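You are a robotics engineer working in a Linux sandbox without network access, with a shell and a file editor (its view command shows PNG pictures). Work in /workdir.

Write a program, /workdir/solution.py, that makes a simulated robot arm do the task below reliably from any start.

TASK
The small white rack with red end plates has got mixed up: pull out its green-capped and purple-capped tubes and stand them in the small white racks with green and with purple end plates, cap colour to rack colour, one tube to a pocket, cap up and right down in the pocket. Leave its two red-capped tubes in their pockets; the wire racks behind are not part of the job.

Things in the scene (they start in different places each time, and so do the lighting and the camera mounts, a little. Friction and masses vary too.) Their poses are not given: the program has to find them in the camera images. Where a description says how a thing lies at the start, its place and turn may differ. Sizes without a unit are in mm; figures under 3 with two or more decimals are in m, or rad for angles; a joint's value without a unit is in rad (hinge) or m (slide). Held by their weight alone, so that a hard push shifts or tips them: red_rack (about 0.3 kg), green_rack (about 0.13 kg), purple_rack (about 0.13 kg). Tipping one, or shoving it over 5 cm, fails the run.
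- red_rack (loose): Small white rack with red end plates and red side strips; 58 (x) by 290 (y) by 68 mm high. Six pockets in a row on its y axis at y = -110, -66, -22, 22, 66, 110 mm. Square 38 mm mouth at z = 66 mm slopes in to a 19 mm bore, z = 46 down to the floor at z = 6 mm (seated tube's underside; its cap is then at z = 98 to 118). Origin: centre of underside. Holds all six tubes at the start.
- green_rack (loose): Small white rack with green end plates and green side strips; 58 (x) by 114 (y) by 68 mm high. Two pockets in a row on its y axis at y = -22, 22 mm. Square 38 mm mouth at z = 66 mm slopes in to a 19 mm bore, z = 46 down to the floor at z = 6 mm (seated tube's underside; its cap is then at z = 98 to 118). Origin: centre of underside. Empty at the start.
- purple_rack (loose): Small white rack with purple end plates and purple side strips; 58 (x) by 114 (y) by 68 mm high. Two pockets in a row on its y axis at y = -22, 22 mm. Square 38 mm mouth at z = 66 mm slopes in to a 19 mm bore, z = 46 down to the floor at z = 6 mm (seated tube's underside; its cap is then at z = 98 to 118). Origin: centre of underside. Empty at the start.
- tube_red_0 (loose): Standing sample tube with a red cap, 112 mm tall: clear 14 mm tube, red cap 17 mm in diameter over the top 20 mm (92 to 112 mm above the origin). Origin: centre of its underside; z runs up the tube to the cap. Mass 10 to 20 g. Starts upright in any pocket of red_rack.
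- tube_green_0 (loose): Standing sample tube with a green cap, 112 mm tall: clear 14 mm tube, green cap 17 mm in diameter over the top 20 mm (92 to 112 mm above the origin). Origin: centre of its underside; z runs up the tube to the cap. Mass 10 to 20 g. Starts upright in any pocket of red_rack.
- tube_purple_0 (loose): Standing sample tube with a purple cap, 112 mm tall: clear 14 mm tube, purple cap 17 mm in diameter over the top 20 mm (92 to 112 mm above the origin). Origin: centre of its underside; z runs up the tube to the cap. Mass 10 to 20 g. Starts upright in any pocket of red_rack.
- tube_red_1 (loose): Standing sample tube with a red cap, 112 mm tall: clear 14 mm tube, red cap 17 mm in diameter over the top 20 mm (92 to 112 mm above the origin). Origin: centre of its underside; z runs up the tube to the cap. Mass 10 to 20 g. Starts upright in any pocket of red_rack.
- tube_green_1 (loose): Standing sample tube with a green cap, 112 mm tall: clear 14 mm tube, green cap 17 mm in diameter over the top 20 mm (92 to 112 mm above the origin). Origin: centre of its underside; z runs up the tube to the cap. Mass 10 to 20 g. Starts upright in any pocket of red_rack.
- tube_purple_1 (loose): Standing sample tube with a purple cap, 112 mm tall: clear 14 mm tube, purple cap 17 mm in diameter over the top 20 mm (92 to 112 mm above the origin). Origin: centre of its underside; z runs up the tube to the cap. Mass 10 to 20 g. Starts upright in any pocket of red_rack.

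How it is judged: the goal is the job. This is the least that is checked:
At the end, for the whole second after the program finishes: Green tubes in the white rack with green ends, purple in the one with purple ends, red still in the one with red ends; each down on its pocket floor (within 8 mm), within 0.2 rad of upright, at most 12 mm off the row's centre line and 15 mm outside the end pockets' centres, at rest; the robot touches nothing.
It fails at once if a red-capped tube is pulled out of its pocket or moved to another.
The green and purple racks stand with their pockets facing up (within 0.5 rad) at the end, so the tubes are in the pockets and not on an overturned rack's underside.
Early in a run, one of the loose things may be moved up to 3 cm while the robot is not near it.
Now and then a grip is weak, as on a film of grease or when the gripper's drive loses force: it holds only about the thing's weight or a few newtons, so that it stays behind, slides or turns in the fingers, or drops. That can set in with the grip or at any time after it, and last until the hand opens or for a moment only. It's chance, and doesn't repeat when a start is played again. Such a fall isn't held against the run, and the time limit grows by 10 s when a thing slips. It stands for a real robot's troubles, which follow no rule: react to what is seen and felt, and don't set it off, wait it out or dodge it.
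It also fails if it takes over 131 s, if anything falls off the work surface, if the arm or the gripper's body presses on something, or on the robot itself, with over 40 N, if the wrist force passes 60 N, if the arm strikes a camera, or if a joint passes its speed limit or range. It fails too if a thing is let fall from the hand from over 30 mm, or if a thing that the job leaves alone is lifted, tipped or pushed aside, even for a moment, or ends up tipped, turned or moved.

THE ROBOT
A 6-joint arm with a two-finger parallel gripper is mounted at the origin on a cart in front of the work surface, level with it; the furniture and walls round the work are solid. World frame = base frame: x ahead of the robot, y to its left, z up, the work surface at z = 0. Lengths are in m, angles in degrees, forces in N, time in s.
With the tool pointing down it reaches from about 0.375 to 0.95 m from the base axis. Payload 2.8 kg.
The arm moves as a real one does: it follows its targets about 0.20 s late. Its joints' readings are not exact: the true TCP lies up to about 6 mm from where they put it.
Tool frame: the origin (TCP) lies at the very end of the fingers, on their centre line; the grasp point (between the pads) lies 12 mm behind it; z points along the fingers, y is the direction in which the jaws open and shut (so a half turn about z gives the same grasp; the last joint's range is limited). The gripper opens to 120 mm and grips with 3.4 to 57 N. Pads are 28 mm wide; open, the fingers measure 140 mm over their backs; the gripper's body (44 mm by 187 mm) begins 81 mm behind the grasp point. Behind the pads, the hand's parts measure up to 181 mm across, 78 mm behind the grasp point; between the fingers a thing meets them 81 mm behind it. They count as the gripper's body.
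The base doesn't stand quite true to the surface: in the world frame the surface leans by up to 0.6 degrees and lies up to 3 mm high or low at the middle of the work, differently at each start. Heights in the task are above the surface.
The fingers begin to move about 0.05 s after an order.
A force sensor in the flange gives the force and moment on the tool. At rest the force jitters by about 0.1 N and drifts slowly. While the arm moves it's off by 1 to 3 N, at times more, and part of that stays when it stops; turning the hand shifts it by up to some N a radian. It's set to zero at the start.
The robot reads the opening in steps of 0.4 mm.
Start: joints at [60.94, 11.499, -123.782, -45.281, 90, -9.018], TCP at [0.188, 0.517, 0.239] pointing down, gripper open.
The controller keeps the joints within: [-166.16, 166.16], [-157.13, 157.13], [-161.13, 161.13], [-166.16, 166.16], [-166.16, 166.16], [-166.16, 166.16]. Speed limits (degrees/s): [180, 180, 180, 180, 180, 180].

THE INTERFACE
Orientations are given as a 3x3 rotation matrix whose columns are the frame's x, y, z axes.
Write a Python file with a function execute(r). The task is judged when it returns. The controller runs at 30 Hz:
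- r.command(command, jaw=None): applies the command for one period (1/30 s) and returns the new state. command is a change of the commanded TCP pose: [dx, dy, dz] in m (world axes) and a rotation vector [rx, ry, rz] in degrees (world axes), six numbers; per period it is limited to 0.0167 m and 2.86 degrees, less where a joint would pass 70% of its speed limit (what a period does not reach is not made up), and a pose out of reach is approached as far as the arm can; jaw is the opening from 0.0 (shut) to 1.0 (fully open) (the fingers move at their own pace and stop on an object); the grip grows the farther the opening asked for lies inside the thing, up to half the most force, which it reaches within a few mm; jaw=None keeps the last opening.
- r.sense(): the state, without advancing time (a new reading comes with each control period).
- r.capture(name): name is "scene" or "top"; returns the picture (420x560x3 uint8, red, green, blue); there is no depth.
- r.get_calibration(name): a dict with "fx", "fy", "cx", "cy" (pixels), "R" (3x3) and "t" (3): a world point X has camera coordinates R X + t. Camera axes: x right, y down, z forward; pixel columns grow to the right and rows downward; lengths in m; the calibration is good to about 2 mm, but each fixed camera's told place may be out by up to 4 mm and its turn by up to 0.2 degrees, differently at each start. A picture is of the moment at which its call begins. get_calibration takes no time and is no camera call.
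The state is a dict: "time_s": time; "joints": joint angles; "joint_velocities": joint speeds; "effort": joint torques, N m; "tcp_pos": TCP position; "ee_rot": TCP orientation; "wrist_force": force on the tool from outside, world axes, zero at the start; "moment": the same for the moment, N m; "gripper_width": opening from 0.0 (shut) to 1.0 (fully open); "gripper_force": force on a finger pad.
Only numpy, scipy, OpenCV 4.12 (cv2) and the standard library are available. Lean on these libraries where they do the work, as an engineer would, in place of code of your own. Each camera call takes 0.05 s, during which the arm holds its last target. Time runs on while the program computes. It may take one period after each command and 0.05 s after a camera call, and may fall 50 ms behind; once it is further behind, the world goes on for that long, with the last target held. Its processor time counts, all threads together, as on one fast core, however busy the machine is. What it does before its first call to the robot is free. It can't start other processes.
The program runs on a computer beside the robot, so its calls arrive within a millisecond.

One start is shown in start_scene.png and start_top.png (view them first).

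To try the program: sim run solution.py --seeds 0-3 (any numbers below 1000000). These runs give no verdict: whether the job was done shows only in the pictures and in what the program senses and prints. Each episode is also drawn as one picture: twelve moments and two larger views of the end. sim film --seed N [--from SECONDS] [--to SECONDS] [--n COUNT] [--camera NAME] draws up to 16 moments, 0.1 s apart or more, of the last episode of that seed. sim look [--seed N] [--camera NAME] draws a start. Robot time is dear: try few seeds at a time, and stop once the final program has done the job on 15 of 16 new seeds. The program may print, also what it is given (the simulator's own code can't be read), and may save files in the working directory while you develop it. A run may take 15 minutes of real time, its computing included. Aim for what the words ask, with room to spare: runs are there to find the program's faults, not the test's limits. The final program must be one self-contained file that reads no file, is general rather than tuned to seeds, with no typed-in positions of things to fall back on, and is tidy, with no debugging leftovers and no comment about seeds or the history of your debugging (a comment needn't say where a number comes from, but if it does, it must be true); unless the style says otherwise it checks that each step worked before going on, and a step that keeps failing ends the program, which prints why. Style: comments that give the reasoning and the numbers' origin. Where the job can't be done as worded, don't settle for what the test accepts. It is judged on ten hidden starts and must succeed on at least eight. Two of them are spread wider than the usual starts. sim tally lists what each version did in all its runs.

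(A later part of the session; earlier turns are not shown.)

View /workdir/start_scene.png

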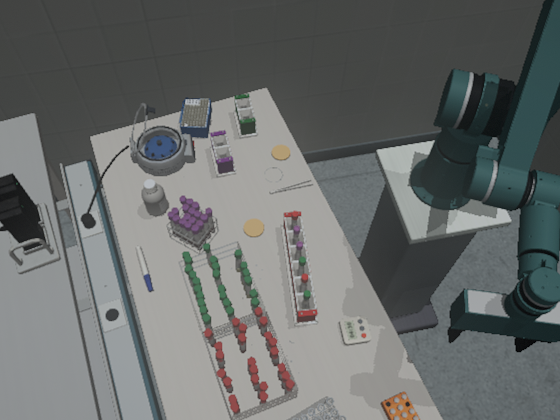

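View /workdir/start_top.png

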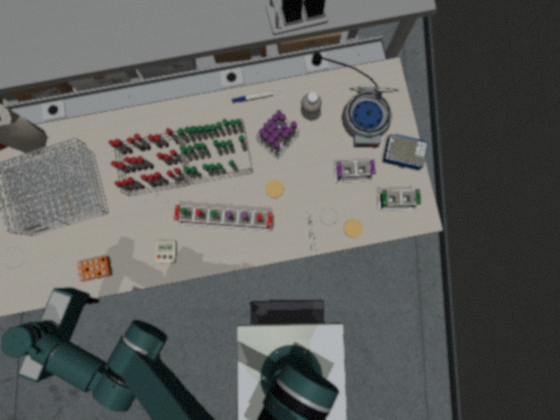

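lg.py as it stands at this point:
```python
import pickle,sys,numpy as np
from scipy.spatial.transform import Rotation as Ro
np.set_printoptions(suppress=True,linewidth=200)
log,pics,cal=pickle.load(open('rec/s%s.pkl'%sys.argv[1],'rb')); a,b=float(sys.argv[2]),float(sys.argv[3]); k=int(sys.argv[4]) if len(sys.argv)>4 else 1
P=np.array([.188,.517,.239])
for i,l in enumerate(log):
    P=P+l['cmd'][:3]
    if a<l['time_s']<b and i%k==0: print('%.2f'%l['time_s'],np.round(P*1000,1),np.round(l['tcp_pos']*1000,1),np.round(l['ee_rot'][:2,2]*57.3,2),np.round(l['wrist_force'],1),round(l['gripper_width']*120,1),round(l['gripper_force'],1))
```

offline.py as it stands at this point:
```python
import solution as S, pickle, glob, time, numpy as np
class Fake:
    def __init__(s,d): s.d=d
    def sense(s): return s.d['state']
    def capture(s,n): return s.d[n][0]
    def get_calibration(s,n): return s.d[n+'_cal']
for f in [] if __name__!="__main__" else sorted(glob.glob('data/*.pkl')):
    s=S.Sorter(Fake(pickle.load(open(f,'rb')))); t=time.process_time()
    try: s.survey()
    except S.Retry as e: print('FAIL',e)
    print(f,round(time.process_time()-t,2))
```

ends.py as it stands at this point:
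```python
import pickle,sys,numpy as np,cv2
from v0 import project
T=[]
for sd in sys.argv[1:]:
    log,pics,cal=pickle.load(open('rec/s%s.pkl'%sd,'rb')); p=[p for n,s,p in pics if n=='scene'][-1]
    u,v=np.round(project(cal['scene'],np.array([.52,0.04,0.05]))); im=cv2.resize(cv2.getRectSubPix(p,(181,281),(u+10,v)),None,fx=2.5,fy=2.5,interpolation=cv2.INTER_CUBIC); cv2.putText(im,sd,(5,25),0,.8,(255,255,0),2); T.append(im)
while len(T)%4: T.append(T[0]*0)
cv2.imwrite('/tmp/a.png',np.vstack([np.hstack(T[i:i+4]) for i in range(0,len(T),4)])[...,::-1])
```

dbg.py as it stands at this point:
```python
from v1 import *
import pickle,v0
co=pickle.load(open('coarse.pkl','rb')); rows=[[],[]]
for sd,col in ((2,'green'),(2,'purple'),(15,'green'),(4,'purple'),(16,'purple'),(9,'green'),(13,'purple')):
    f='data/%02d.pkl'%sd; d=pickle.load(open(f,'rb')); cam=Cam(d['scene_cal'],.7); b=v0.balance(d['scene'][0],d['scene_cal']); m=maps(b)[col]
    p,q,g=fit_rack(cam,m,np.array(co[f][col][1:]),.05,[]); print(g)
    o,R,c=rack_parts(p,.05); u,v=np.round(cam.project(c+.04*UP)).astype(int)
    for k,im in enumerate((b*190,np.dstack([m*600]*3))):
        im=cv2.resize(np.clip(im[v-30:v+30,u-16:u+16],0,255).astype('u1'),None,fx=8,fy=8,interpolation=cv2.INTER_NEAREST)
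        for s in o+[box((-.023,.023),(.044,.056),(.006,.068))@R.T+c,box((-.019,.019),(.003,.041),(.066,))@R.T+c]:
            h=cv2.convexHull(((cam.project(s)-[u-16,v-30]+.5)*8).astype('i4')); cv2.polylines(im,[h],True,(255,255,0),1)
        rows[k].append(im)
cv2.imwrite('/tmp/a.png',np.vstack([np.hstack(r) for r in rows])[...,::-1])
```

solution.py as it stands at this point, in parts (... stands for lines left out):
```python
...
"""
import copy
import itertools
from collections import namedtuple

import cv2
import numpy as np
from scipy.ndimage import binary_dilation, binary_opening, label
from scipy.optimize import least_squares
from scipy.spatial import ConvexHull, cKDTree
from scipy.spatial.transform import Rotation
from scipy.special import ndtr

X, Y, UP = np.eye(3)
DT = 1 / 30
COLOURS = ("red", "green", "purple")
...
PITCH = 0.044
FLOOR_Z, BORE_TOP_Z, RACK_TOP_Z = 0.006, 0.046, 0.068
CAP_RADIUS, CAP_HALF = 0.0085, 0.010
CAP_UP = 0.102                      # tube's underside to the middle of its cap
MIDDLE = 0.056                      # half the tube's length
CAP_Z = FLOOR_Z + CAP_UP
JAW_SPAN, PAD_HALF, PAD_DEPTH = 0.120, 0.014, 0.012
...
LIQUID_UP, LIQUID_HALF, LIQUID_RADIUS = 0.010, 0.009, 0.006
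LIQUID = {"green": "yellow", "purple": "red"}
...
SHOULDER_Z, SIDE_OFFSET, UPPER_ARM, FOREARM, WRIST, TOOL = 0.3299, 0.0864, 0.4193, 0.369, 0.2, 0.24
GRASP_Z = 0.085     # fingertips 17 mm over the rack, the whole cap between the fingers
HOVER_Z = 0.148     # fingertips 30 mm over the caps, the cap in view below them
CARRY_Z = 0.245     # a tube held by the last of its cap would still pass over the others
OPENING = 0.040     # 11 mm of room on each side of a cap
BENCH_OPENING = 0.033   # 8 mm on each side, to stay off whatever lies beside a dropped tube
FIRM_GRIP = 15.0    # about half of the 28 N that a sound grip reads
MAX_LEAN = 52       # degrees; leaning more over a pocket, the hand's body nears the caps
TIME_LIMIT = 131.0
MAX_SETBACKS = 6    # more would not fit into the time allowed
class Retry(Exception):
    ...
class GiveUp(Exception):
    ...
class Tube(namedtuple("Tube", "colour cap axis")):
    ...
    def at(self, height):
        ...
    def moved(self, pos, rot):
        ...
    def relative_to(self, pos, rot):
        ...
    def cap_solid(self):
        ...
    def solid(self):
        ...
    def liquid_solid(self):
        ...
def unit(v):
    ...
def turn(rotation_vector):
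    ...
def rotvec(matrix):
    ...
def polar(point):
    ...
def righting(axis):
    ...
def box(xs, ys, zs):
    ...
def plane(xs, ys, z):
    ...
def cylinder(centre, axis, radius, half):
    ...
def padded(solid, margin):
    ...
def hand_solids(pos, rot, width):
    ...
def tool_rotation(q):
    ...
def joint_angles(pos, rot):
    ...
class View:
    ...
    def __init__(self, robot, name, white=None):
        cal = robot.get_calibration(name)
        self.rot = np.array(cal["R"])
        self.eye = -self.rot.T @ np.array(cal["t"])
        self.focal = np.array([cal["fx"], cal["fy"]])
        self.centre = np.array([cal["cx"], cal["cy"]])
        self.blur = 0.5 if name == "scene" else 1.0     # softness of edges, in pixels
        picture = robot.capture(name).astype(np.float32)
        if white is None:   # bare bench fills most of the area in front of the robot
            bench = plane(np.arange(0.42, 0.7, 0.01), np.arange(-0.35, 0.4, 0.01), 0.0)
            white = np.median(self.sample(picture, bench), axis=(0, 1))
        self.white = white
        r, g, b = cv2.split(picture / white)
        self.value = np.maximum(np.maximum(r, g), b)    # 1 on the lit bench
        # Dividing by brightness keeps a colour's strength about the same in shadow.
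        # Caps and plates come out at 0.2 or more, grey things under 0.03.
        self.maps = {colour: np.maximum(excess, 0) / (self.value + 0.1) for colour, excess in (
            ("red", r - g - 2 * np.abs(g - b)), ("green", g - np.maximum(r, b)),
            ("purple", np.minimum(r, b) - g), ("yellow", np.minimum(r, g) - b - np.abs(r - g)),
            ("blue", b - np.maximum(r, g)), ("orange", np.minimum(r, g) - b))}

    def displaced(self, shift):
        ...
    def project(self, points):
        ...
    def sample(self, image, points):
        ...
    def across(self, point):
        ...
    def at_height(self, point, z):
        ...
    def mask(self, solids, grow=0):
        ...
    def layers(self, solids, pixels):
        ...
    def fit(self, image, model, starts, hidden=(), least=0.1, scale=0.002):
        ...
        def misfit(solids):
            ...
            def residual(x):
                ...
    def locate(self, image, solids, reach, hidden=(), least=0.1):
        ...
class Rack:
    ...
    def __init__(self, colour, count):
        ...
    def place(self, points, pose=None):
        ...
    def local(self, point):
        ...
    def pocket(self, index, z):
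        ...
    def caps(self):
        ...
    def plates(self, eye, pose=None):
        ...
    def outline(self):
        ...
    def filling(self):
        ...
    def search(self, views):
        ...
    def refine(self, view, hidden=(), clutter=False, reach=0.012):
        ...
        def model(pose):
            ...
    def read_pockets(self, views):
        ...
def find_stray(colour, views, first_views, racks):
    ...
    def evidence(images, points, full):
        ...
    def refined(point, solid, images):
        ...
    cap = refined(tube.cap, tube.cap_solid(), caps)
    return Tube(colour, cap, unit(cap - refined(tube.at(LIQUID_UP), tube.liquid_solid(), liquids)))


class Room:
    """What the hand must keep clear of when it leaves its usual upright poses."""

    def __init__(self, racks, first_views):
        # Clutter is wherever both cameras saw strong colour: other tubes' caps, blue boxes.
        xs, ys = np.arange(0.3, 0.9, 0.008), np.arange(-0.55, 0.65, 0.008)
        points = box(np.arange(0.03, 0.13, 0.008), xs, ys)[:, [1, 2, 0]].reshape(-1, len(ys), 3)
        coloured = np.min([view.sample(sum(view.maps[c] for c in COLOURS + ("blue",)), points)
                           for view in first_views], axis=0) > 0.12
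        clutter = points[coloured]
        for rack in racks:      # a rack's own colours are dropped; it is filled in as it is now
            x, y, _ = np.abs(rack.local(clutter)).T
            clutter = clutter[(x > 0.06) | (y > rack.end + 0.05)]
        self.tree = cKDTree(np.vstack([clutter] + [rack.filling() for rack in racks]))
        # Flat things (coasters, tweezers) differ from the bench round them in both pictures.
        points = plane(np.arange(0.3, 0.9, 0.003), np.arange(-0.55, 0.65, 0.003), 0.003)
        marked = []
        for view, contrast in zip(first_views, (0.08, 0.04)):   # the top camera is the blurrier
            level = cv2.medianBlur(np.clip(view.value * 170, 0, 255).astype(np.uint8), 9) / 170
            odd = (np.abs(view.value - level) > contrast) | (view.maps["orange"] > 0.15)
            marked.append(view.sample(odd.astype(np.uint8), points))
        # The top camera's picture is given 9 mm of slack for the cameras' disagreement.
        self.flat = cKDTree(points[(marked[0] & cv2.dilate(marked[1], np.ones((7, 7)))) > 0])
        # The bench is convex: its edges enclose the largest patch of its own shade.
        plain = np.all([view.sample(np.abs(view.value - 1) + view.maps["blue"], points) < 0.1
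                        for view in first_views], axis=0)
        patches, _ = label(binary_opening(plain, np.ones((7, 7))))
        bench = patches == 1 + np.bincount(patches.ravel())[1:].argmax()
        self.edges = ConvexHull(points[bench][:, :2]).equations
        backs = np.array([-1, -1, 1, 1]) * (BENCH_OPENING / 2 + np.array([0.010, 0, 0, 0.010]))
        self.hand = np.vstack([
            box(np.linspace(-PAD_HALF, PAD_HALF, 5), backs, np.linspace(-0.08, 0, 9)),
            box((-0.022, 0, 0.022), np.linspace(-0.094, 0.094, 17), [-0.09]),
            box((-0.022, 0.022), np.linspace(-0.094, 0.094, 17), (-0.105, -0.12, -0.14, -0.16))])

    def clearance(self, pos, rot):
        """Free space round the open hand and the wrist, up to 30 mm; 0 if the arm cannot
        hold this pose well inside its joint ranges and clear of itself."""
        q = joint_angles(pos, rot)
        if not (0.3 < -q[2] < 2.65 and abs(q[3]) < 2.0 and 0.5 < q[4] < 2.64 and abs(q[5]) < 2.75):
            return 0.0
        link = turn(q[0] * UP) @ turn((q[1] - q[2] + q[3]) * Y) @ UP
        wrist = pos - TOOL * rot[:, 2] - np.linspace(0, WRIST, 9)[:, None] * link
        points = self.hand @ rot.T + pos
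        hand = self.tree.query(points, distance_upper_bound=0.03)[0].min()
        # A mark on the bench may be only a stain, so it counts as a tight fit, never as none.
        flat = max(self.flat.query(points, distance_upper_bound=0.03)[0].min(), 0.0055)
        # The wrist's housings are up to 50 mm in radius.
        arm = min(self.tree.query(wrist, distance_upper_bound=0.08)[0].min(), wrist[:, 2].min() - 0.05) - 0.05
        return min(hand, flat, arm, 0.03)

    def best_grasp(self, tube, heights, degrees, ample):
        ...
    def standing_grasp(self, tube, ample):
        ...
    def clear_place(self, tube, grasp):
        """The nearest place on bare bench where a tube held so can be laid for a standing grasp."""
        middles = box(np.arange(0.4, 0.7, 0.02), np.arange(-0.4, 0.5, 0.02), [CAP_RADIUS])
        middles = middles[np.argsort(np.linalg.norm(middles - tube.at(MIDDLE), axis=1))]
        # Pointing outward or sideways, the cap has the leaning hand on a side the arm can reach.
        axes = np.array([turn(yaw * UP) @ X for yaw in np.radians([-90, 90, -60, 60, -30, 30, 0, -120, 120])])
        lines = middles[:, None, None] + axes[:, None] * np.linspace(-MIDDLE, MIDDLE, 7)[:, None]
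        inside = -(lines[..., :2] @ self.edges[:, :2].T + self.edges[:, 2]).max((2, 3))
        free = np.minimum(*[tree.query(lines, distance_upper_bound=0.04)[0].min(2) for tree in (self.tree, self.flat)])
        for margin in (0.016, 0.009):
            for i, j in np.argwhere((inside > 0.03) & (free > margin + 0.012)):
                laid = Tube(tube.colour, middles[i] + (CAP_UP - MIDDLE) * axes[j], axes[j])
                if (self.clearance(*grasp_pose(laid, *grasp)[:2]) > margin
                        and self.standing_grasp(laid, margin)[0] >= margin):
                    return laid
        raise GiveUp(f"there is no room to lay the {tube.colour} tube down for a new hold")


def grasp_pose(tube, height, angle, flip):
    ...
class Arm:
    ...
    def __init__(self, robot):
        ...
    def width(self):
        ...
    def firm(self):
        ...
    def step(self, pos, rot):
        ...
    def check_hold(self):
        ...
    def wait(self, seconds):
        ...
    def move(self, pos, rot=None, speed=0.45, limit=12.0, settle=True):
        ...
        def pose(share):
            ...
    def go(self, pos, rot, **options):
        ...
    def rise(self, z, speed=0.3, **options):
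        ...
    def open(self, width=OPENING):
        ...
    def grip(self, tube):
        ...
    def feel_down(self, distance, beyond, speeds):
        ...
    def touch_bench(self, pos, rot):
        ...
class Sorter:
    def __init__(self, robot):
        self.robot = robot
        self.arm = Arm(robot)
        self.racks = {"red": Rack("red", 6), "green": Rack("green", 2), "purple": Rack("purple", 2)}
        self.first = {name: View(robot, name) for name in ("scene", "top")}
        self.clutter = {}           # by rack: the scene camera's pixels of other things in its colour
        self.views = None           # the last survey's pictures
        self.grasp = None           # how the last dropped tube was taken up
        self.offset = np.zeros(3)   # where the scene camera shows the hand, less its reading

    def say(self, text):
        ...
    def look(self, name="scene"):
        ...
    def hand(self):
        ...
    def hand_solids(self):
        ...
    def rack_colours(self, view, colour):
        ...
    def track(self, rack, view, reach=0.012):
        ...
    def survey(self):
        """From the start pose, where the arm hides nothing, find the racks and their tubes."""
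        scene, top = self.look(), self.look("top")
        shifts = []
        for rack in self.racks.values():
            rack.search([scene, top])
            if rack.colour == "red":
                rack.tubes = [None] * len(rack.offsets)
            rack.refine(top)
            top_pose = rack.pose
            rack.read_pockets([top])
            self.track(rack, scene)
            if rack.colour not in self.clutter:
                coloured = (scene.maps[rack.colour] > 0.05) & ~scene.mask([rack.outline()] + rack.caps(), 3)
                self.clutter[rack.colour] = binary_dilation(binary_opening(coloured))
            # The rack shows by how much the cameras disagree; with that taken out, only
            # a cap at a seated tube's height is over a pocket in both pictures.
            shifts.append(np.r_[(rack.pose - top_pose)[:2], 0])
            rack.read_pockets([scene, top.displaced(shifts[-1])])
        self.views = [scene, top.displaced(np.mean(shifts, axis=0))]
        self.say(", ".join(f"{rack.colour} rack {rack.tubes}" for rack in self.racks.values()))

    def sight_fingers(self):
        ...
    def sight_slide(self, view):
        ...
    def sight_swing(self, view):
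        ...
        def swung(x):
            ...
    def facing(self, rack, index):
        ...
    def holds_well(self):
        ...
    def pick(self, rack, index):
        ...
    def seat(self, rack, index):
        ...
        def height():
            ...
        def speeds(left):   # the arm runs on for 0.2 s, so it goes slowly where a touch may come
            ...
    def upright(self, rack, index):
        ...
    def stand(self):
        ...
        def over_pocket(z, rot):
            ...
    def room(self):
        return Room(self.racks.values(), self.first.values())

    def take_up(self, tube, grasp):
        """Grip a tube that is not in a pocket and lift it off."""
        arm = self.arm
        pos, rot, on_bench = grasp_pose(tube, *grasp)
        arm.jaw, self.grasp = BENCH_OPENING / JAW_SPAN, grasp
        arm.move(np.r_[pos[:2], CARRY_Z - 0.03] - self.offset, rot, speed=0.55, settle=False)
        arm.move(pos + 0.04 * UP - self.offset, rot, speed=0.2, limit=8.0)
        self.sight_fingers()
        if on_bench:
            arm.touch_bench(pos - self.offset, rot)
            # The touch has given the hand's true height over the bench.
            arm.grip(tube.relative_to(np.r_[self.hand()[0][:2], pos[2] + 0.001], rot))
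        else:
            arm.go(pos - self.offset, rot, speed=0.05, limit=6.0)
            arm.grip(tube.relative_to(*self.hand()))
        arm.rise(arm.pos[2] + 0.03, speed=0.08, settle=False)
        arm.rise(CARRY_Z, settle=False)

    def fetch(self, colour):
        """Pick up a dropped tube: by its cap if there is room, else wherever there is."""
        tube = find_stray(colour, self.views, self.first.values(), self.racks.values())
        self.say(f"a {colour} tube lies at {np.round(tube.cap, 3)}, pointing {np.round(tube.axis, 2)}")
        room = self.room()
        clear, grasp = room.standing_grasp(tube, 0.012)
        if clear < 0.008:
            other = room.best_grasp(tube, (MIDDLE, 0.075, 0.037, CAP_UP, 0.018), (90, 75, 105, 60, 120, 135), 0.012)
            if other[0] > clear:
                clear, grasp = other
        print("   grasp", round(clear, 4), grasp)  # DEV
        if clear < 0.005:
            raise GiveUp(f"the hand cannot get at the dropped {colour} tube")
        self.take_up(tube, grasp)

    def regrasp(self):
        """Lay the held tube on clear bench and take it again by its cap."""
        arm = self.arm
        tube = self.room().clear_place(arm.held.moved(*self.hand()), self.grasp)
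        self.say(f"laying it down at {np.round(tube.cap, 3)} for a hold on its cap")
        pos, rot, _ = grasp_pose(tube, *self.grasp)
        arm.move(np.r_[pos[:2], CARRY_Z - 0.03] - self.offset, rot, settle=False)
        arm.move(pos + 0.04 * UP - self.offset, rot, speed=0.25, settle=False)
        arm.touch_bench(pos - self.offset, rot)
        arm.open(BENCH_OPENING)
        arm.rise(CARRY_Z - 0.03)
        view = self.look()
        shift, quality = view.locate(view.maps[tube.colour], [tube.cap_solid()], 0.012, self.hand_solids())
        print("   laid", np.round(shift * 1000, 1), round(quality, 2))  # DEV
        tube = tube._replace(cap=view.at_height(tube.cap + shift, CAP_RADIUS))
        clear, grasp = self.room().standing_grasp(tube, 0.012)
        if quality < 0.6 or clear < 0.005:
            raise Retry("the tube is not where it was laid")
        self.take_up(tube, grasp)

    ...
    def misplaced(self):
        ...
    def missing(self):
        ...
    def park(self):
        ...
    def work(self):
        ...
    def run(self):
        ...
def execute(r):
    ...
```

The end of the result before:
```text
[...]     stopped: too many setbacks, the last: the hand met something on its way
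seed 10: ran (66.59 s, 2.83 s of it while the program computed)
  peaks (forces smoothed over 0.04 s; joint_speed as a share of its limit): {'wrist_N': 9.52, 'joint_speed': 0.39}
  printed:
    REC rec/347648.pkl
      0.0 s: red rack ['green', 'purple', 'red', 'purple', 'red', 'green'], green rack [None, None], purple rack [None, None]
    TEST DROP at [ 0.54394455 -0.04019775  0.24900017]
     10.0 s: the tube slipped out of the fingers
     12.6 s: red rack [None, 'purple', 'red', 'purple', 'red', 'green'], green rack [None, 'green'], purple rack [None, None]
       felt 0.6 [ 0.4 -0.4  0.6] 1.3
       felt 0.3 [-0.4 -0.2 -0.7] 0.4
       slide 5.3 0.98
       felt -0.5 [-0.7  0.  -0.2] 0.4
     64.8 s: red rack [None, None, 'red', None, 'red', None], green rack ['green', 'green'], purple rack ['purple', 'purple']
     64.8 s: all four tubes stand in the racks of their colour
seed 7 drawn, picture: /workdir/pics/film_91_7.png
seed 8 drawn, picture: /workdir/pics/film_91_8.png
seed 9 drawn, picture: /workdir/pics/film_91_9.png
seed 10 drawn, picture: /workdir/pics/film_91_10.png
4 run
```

```bash
cd /workdir; sim film --seed 7 --from 62 --to 68 --n 6; sim film --seed 9 --from 17.5 --to 19.5 --n 4; python3 lg.py 7 66.5 69 2; ls -t pics | head -3
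```

View /workdir/pics/film_91_7.png

```text
picture: /workdir/pics/part_0_7.png
picture: /workdir/pics/part_1_9.png
66.53 [434.8 517.  214.2] [467.  457.9 218.9] [ -5.94 -10.77] [-3.  -2.   0.2] 32.9 0.0
66.59 [435.2 521.7 214.4] [467.5 462.7 219. ] [ -6.16 -14.9 ] [-2.8 -2.7 -0. ] 32.9 0.0
66.66 [435.6 526.  214.5] [467.8 467.6 219. ] [ -6.13 -18.96] [-2.1 -2.5 -0.1] 32.9 0.0
66.72 [435.9 530.1 214.7] [468.1 472.3 219. ] [ -5.84 -22.83] [-2.5 -2.   0.1] 32.9 0.0
66.79 [436.2 533.6 214.8] [468.3 476.8 219. ] [ -5.32 -26.4 ] [-2.1 -1.1 -0.3] 32.9 0.0
66.86 [436.4 536.6 214.9] [468.3 481.1 219. ] [ -4.61 -29.6 ] [-2.3 -1.4  1.5] 32.9 0.0
66.92 [436.6 539.  214.9] [468.3 484.9 218.9] [ -3.78 -32.38] [-2.5 -1.   0. ] 32.9 0.0
66.99 [436.7 540.8 215. ] [468.3 488.4 218.8] [ -2.91 -34.7 ] [-2.6 -0.6 -0.2] 32.9 0.0
67.06 [436.7 541.9 215. ] [468.2 491.3 218.7] [ -2.07 -36.57] [-2.6 -1.1  0.3] 32.9 0.0
67.12 [436.8 542.2 215.1] [468.2 493.6 218.6] [ -1.34 -37.98] [-2.4 -1.  -0.7] 32.9 0.0
67.19 [436.8 542.2 214. ] [468.1 495.3 218.5] [ -0.78 -38.95] [-1.8 -0.9  0.6] 32.9 0.0
67.26 [436.8 542.2 210.8] [468.3 496.2 218.5] [ -0.38 -39.56] [-2.8 -1.5  0.9] 32.9 0.0
67.33 [436.8 542.2 205.6] [468.8 496.7 218. ] [ -0.1 -39.9] [-2.9 -1.3  0.8] 32.9 0.0
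67.39 [436.8 542.2 198.5] [469.1 496.8 215.8] [  0.03 -40.1 ] [-2.9 -1.   1.6] 32.9 0.0
67.46 [436.8 542.2 189.7] [468.6 496.3 212. ] [ -0.01 -40.33] [-3.4 -1.7  0.4] 32.9 0.0
67.53 [436.8 542.2 179.4] [469.4 497.1 207.6] [  0.08 -40.35] [-2.2 -0.4  1.2] 32.9 0.0
67.59 [436.8 542.2 167.9] [470.5 498.2 201.1] [  0.26 -40.25] [-2.6 -1.9  1.3] 32.9 0.0
67.66 [436.8 542.2 155.5] [469.9 497.8 190.9] [  0.2  -40.33] [-2.7 -0.   1.4] 32.9 0.0
67.72 [436.8 542.2 142.5] [469.1 497.1 179.1] [  0.12 -40.44] [-2.5 -0.8  0.2] 32.9 0.0
67.79 [436.8 542.2 129.2] [468.9 497.  167.3] [  0.09 -40.47] [-2.6 -1.3  2.6] 32.9 0.0
67.86 [436.8 542.2 116. ] [469.1 497.1 155.3] [  0.12 -40.46] [-2.  -1.7  1.5] 32.9 0.0
67.92 [436.8 542.2 103.2] [469.2 497.2 142.6] [  0.12 -40.46] [-2.9 -1.2  1. ] 32.9 0.0
67.99 [436.8 542.2  91.2] [468.8 496.9 130. ] [  0.09 -40.52] [-15.1  -5.2  20.1] 32.9 10.0
68.06 [436.8 542.2 116. ] [469.1 497.2 125.9] [  0.58 -40.66] [-41.9 -39.2  67.2] 32.9 48.2
part_1_9.png
part_0_7.png
film_91_10.png
```

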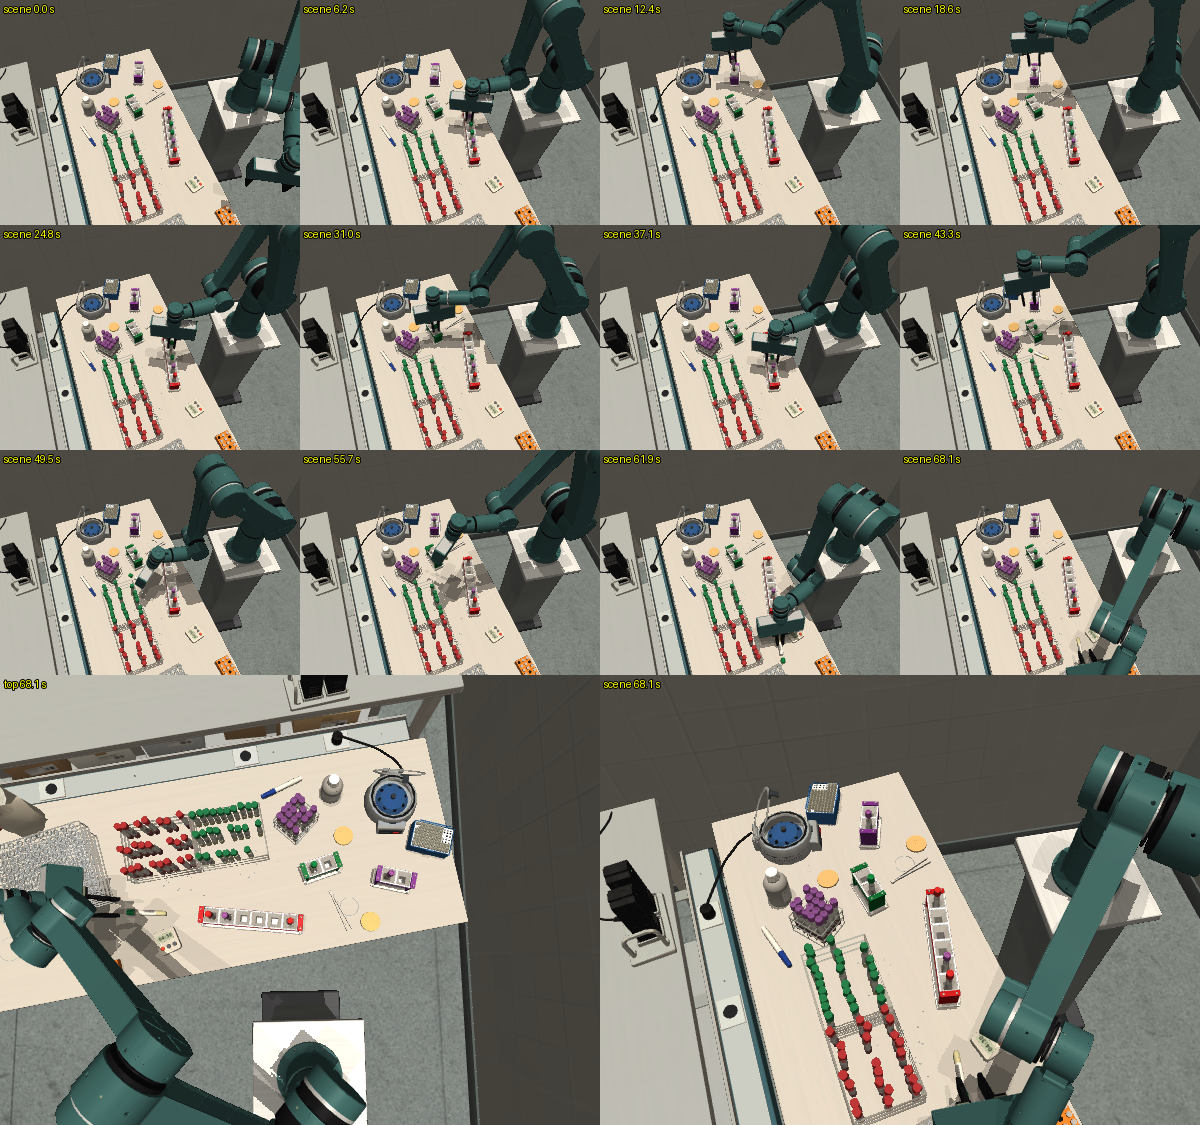

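```bash
cd /workdir; for k in 7 8 9; do cp rec/s$k.pkl e$k.pkl; done; python3 - <<'E'
s=open('solution.py').read()
def rep(a,b):
    global s
    assert s.count(a)==1,(s.count(a),a); s=s.replace(a,b)
def between(a,b,new):
    global s
    i=s.index(a); j=s.index(b,i); s=s[:i]+new+s[j:]
between("    def __init__(self, racks, first_views):","        backs = np.array(",'''    def __init__(self, racks, views, stray):
        """Map the bench from a survey's pictures, leaving out the stray tube (if any)."""
        cells = plane(np.arange(0.28, 0.9, 0.004), np.arange(-0.56, 0.8, 0.004), 0.0)
        ignored = [view.mask([stray.solid()] if stray else [], 3) for view in views]
        bare = [binary_opening(np.abs(view.value - 1) + sum(view.maps.values()) / 2 < 0.13, np.ones((3, 3))) | skip
                for view, skip in zip(views, ignored)]

        def sampled(images, z):
            return np.array([view.sample(image.astype(np.float32), cells + z * UP)
                             for view, image in zip(views, images)])

        # The bench is convex: its edges enclose the largest patch that both cameras see bare.
        patches, _ = label(binary_opening(sampled(bare, 0).min(0) > 0.5, np.ones((5, 5))))
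        bench = cells[patches == 1 + np.bincount(patches.ravel())[1:].argmax()][:, :2]
        self.edges = ConvexHull(bench).equations
        (_, _), (_, _), degrees = cv2.minAreaRect(bench.astype(np.float32))
        frame = turn(np.radians((degrees + 45) % 90 - 45) * UP)[:2, :2]
        on_bench = (cells[..., :2] @ frame > (bench @ frame).min(0) + 0.01).all(2)

        # Something stands wherever no camera sees bare bench, unless both see the same shade
        # there, as of a shadow. It reaches up until a camera sees past it; 125 mm is enough
        # to rule out any grasp near it, and lets the hand lean over it at a pocket.
        shades = sampled([cv2.GaussianBlur(view.value, (0, 0), 1.5) for view in views], 0)
        unlike = binary_closing(np.ptp(shades, axis=0) > 0.08, np.ones((4, 4)))
        column = binary_opening(on_bench & unlike & (sampled(bare, 0).max(0) < 0.5), np.ones((3, 3)))
        strong = [(sum(view.maps[c] for c in COLOURS) > 0.12) & ~skip for view, skip in zip(views, ignored)]
        near_rack = np.any([(np.abs(rack.local(cells))[..., :2] < [0.045, rack.end + 0.04]).all(2)
                            for rack in racks], axis=0)
        solid = [rack.filling() for rack in racks]      # their shapes are known better
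        for z in np.arange(0.005, 0.126, 0.008):
            column &= sampled(bare, z).max(0) < 0.5
            caps = sampled(strong, z).min(0) > 0.5      # the wire racks show little but their caps
            solid.append(cells[(column | caps) & ~near_rack] + z * UP)
        self.tree = cKDTree(np.vstack(solid))

        # Flat things (coasters, tweezers) differ from the bench round them in both pictures.
        marks = []
        for view, skip, contrast in zip(views, ignored, (0.08, 0.04)):  # the top camera is blurrier
            level = cv2.medianBlur(np.clip(view.value * 170, 0, 255).astype(np.uint8), 9) / 170
            marks.append(((np.abs(view.value - level) > contrast) | (view.maps["orange"] > 0.15)) & ~skip)
        scene, top = sampled(marks, 0.003) > 0.2
        self.flat = cKDTree(cells[scene & binary_dilation(top, iterations=2)] + 0.003 * UP)

''')
rep("import binary_dilation,","import binary_closing, binary_dilation,")
rep("(_, _), (_, _), degrees = cv2.minAreaRect(bench.astype(np.float32))","degrees = cv2.minAreaRect(bench.astype(np.float32))[2]")
rep("Room(self.racks.values(), self.first.values())","Room(self.racks.values(), self.views, self.stray, self.bumped)")
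rep("def __init__(self, racks, views, stray):","def __init__(self, racks, views, stray, bumped):")
rep('''leaving out the stray tube (if any)."""
''','''leaving out the stray tube (if any).
        `bumped` lists hand poses on the way to which the hand has met something."""
        self.bumped = bumped
''')
rep("""        link = turn(""","""        if any(np.linalg.norm(pos - p) < 0.025 and rot[:, 2] @ r[:, 2] > 0.95 for p, r in self.bumped):
            return 0.0
        link = turn(""")
rep("        self.grasp = None           # how the last dropped tube was taken up\n","        self.stray = None           # the dropped tube that they show\n        self.grasp = None           # how it was taken up\n        self.bumped = []\n")
rep("        tube = find_stray(","        tube = self.stray = find_stray(")
rep("        self.views = [scene,","        self.stray = None\n        self.views = [scene,")
rep("""        arm.move(pos + 0.04 * UP - self.offset, rot, speed=0.2, limit=8.0)
        self.sight_fingers()
        if on_bench:
            arm.touch_bench(pos - self.offset, rot)
""","""        self.bumped.append((pos, rot))
        arm.move(pos + 0.04 * UP - self.offset, rot, speed=0.14, limit=6.0)
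        self.sight_fingers()
        if on_bench:
            arm.touch_bench(pos - self.offset, rot)
            self.bumped.pop()
""")
rep("""speed=0.05, limit=6.0)
""","""speed=0.05, limit=6.0)
            self.bumped.pop()
""")
rep("rot, speed=0.25, settle=False)","rot, speed=0.14, limit=6.0, settle=False)")
rep("np.arange(-0.4, 0.5, 0.02)","np.arange(-0.4, 0.42, 0.02)")
rep(""",
            ("blue", b - np.maximum(r, g)), ("orange", np.minimum(r, g) - b))}""",""",
            ("orange", np.minimum(r, g) - b))}""")
open('solution.py','w').write(s)
E
cat > rooms.py <<'E'
import solution as S,pickle,numpy as np,cv2,time
from offline import Fake
T=[]
def draw(s,r,top):
    v=s.views[1]; im=cv2.resize(top,None,fx=2,fy=2); P=r.tree.data; P=P[np.argsort(P[:,2])]
    for u,z in zip((v.project(P*[1,1,0])*2).astype(int),P[:,2]):
        if 0<=u[0]<1120 and 0<=u[1]<840: im[u[1],u[0]]=(255,255-z*2000,0)
    for u in (v.project(r.flat.data)*2+1).astype(int):
        if 0<=u[0]<1120 and 0<=u[1]<840: im[u[1],u[0]]=(0,255,255)
    return im
class Rp:
    def __init__(s,f): s.log,s.pics,s.cal=pickle.load(open(f,'rb')); s.i=[i for i,p in enumerate(s.pics) if p[0]=='top']; s.k=0
    def sense(s): return s.pics[0][1]
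    def capture(s,n): return s.pics[s.i[s.k]-(n=='scene')][2]
    def get_calibration(s,n): return s.cal[n]
for f,c in (('e7.pkl','green'),('e8.pkl','purple'),('e9.pkl','green'),('d6.pkl','purple'),('d7.pkl','green'),('rec/s4.pkl','green')):
    R=Rp(f); s=S.Sorter(R); s.survey(); R.k=2; s.survey()
    s.take_up=lambda t,g: print('ROOM',f,g)
    t=time.process_time()
    try: s.fetch(c)
    except S.GiveUp as e: print('ROOM',f,e)
    r=s.room(); im=draw(s,r,R.capture('top')); T.append(im[110:600,60:940]); print('ROOM',time.process_time()-t)
cv2.imwrite('/tmp/a.png',np.vstack([np.hstack(T[i:i+2]) for i in range(0,6,2)])[...,::-1])
for k in list(range(18))+list(range(200,215)):
    s=S.Sorter(Fake(pickle.load(open('data/%02d.pkl'%k,'rb')))); s.survey(); o=[]; r=s.room()
    for g in ((.056,np.pi/2,1),(.018,np.pi/2,-1),(.075,2.09,1)):
        t1=time.process_time()
        try: t=r.clear_place(S.Tube('green',np.array([.5,-.1,0]),S.X),g); o+=[t.at(.056)[:2].round(2),round(time.process_time()-t1,1)]
        except Exception as e: o+=['NONE',round(time.process_time()-t1,1)]
    pos,rot,_=S.grasp_pose(t,.102,np.radians(52),1); s.arm.held=t.relative_to(pos,rot)
    for c in('green','purple'):
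        for i in(0,1):
            s.racks[c].tubes=[None,'green' if i==0 else None]
            try: o.append(s.upright(s.racks[c],i)[:2,2].round(1))
            except S.Retry: o.append('NOUP')
    print('ROOM',k,*o)
E
python3 rooms.py | grep -E "ROOM|grasp"
```

View /tmp/a.png

```text
   grasp 0.0051 (0.075, np.float64(1.5707963267948966), -1)
ROOM e7.pkl (0.075, np.float64(1.5707963267948966), -1)
ROOM 0.950146873
   grasp 0.0052 (0.075, np.float64(1.8325957145940461), 1)
ROOM e8.pkl (0.075, np.float64(1.8325957145940461), 1)
ROOM 1.0746723029999998
   grasp 0.012 (0.056, np.float64(1.8325957145940461), 1)
ROOM e9.pkl (0.056, np.float64(1.8325957145940461), 1)
ROOM 1.0691040910000016
   grasp 0.003 (0.018, np.float64(1.5707963267948966), 1)
ROOM d6.pkl the hand cannot get at the dropped purple tube
ROOM 1.1018623119999997
   grasp 0.0043 (0.102, np.float64(1.8325957145940461), 1)
ROOM d7.pkl the hand cannot get at the dropped green tube
ROOM 1.0110806830000012
   grasp 0.012 (0.018, np.float64(1.5707963267948966), 1)
ROOM rec/s4.pkl (0.018, np.float64(1.5707963267948966), 1)
ROOM 1.020988692000003
ROOM 0 [ 0.54 -0.16] 0.1 [ 0.54 -0.1 ] 0.1 [ 0.54 -0.16] 0.1 [0.  0.8] [0.  0.8] [-0.   0.8] [-0.   0.8]
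ROOM 1 [0.44 0.04] 0.1 [0.44 0.04] 0.1 [0.44 0.04] 0.1 [0.1 0.8] [0.1 0.8] [0.1 0.8] [0.1 0.8]
ROOM 2 [0.46 0.38] 0.3 [0.4  0.32] 0.3 [ 0.5  -0.14] 0.3 [-0.1  0.8] [-0.1  0.8] [0.1 0.8] [0.1 0.8]
ROOM 3 [ 0.56 -0.1 ] 0.2 [ 0.48 -0.22] 0.3 [ 0.48 -0.22] 0.1 [0.1 0.8] [0.1 0.8] [0.1 0.8] [0.1 0.8]
ROOM 4 [ 0.46 -0.02] 0.1 [ 0.46 -0.04] 0.1 [ 0.46 -0.02] 0.1 [0.1 0.8] [0.1 0.8] [0.1 0.8] [0.1 0.8]
ROOM 5 [ 0.46 -0.04] 0.1 [ 0.48 -0.04] 0.1 [ 0.46 -0.02] 0.1 [-0.1  0.8] [-0.1  0.8] [0.  0.8] [0.  0.8]
ROOM 6 [ 0.48 -0.04] 0.1 [ 0.48 -0.04] 0.1 [ 0.4  -0.06] 0.1 [0.1 0.8] [0.1 0.8] [-0.3  0.7] [-0.1  0.8]
ROOM 7 [ 0.44 -0.3 ] 0.1 [ 0.44 -0.3 ] 0.1 NONE 0.7 [-0.   0.8] [-0.   0.8] [0.1 0.8] [0.1 0.8]
ROOM 8 [ 0.46 -0.04] 0.1 [ 0.46 -0.04] 0.1 [ 0.46 -0.02] 0.1 [0.1 0.8] [0.1 0.8] [0.  0.8] [-0.   0.8]
ROOM 9 [0.44 0.02] 0.1 [0.46 0.02] 0.1 [0.44 0.02] 0.1 [-0.1  0.8] [-0.1  0.8] [0.1 0.8] [0.1 0.8]
ROOM 10 [0.42 0.24] 0.3 [0.4  0.24] 0.4 [0.42 0.28] 0.3 [-0.1  0.8] [-0.1  0.8] [0.1 0.8] [0.1 0.8]
ROOM 11 [0.4  0.22] 0.1 [ 0.46 -0.34] 0.1 [0.42 0.24] 0.1 [0.1 0.8] [0.1 0.8] [0.  0.8] [0.  0.8]
ROOM 12 [ 0.54 -0.1 ] 0.1 [ 0.52 -0.14] 0.1 [0.4  0.02] 0.2 [0.1 0.8] [0.1 0.8] [0.1 0.8] [0.1 0.8]
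ROOM 13 [ 0.52 -0.34] 0.2 [ 0.5  -0.38] 0.3 [ 0.52 -0.36] 0.1 [-0.   0.8] [-0.   0.8] [-0.   0.8] [-0.   0.8]
ROOM 14 [ 0.46 -0.24] 0.1 [0.44 0.02] 0.1 [0.42 0.04] 0.1 [0.  0.8] [0.  0.8] [0.1 0.8] [0.1 0.8]
ROOM 15 [ 0.52 -0.14] 0.1 [ 0.5  -0.16] 0.1 [ 0.5  -0.16] 0.1 [0.1 0.8] [0.1 0.8] [-0.1  0.8] [-0.1  0.8]
ROOM 16 [0.46 0.  ] 0.1 [0.46 0.  ] 0.1 [0.44 0.  ] 0.3 [-0.1  0.8] [-0.1  0.8] [0.1 0.8] [0.1 0.8]
ROOM 17 [0.4  0.02] 0.1 [0.46 0.  ] 0.1 [0.4  0.02] 0.2 [0.1 0.8] [0.1 0.8] [0.1 0.8] [0.1 0.8]
ROOM 200 [ 0.54 -0.14] 0.1 [ 0.52 -0.16] 0.1 [ 0.52 -0.18] 0.1 [0.1 0.8] [0.1 0.8] [-0.   0.8] [-0.   0.8]
ROOM 201 [0.48 0.26] 0.2 [0.4  0.26] 0.3 [0.46 0.28] 0.2 [0.1 0.8] [0.1 0.8] [0.  0.8] [0.1 0.8]
ROOM 202 [ 0.44 -0.24] 0.1 [ 0.44 -0.24] 0.1 [ 0.48 -0.36] 0.2 [-0.1  0.8] [-0.1  0.8] [-0.   0.8] [-0.   0.8]
ROOM 203 [ 0.56 -0.14] 0.1 [ 0.54 -0.16] 0.1 [ 0.58 -0.16] 0.1 [0.1 0.8] [0.1 0.8] [0.1 0.8] [0.1 0.8]
ROOM 204 [ 0.48 -0.04] 0.1 [ 0.46 -0.04] 0.1 [ 0.46 -0.02] 0.2 [0.1 0.8] [0.1 0.8] [-0.1  0.8] [-0.1  0.8]
ROOM 205 NONE 0.0 NONE 0.0 NONE 0.0 [0.1 0.8] [0.1 0.8] [0.  0.8] [0.  0.8]
ROOM 206 [ 0.4  -0.02] 0.1 [ 0.44 -0.3 ] 0.1 [0.4  0.32] 0.3 [-0.1  0.8] [-0.1  0.8] [0.1 0.8] [0.1 0.8]
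ROOM 207 [0.46 0.36] 0.2 [0.44 0.38] 0.2 [0.44 0.38] 0.2 [0.1 0.8] [0.1 0.8] [0.1 0.8] [0.1 0.8]
ROOM 208 [ 0.46 -0.26] 0.1 [ 0.46 -0.28] 0.1 [0.4  0.28] 0.3 [0.1 0.8] [0.1 0.8] [-0.1  0.8] [-0.1  0.8]
ROOM 209 [ 0.5  -0.02] 0.1 [ 0.5  -0.02] 0.1 [0.48 0.  ] 0.1 [0.  0.8] [0.  0.8] [0.1 0.8] [0.1 0.8]
ROOM 210 [0.4  0.26] 0.6 [0.4  0.28] 0.7 [ 0.5  -0.18] 0.5 [0.1 0.8] [0.1 0.8] [0.1 0.8] [0.1 0.8]
ROOM 211 [ 0.44 -0.28] 0.2 [ 0.46 -0.36] 0.1 [0.46 0.4 ] 0.3 [0.1 0.8] [0.1 0.8] [0.1 0.8] [0.1 0.8]
ROOM 212 [0.42 0.  ] 0.1 [ 0.44 -0.04] 0.1 [0.42 0.  ] 0.3 [0.  0.8] [0.  0.8] [0.  0.8] [0.  0.8]
ROOM 213 [0.42 0.24] 0.4 [0.4  0.24] 0.5 [0.42 0.28] 0.3 [0.1 0.8] [0.1 0.8] [-0.   0.8] [-0.   0.8]
ROOM 214 [ 0.52 -0.16] 0.1 [ 0.52 -0.16] 0.1 [ 0.52 -0.16] 0.1 [-0.   0.8] [-0.   0.8] [0.1 0.8] [0.1 0.8]
```

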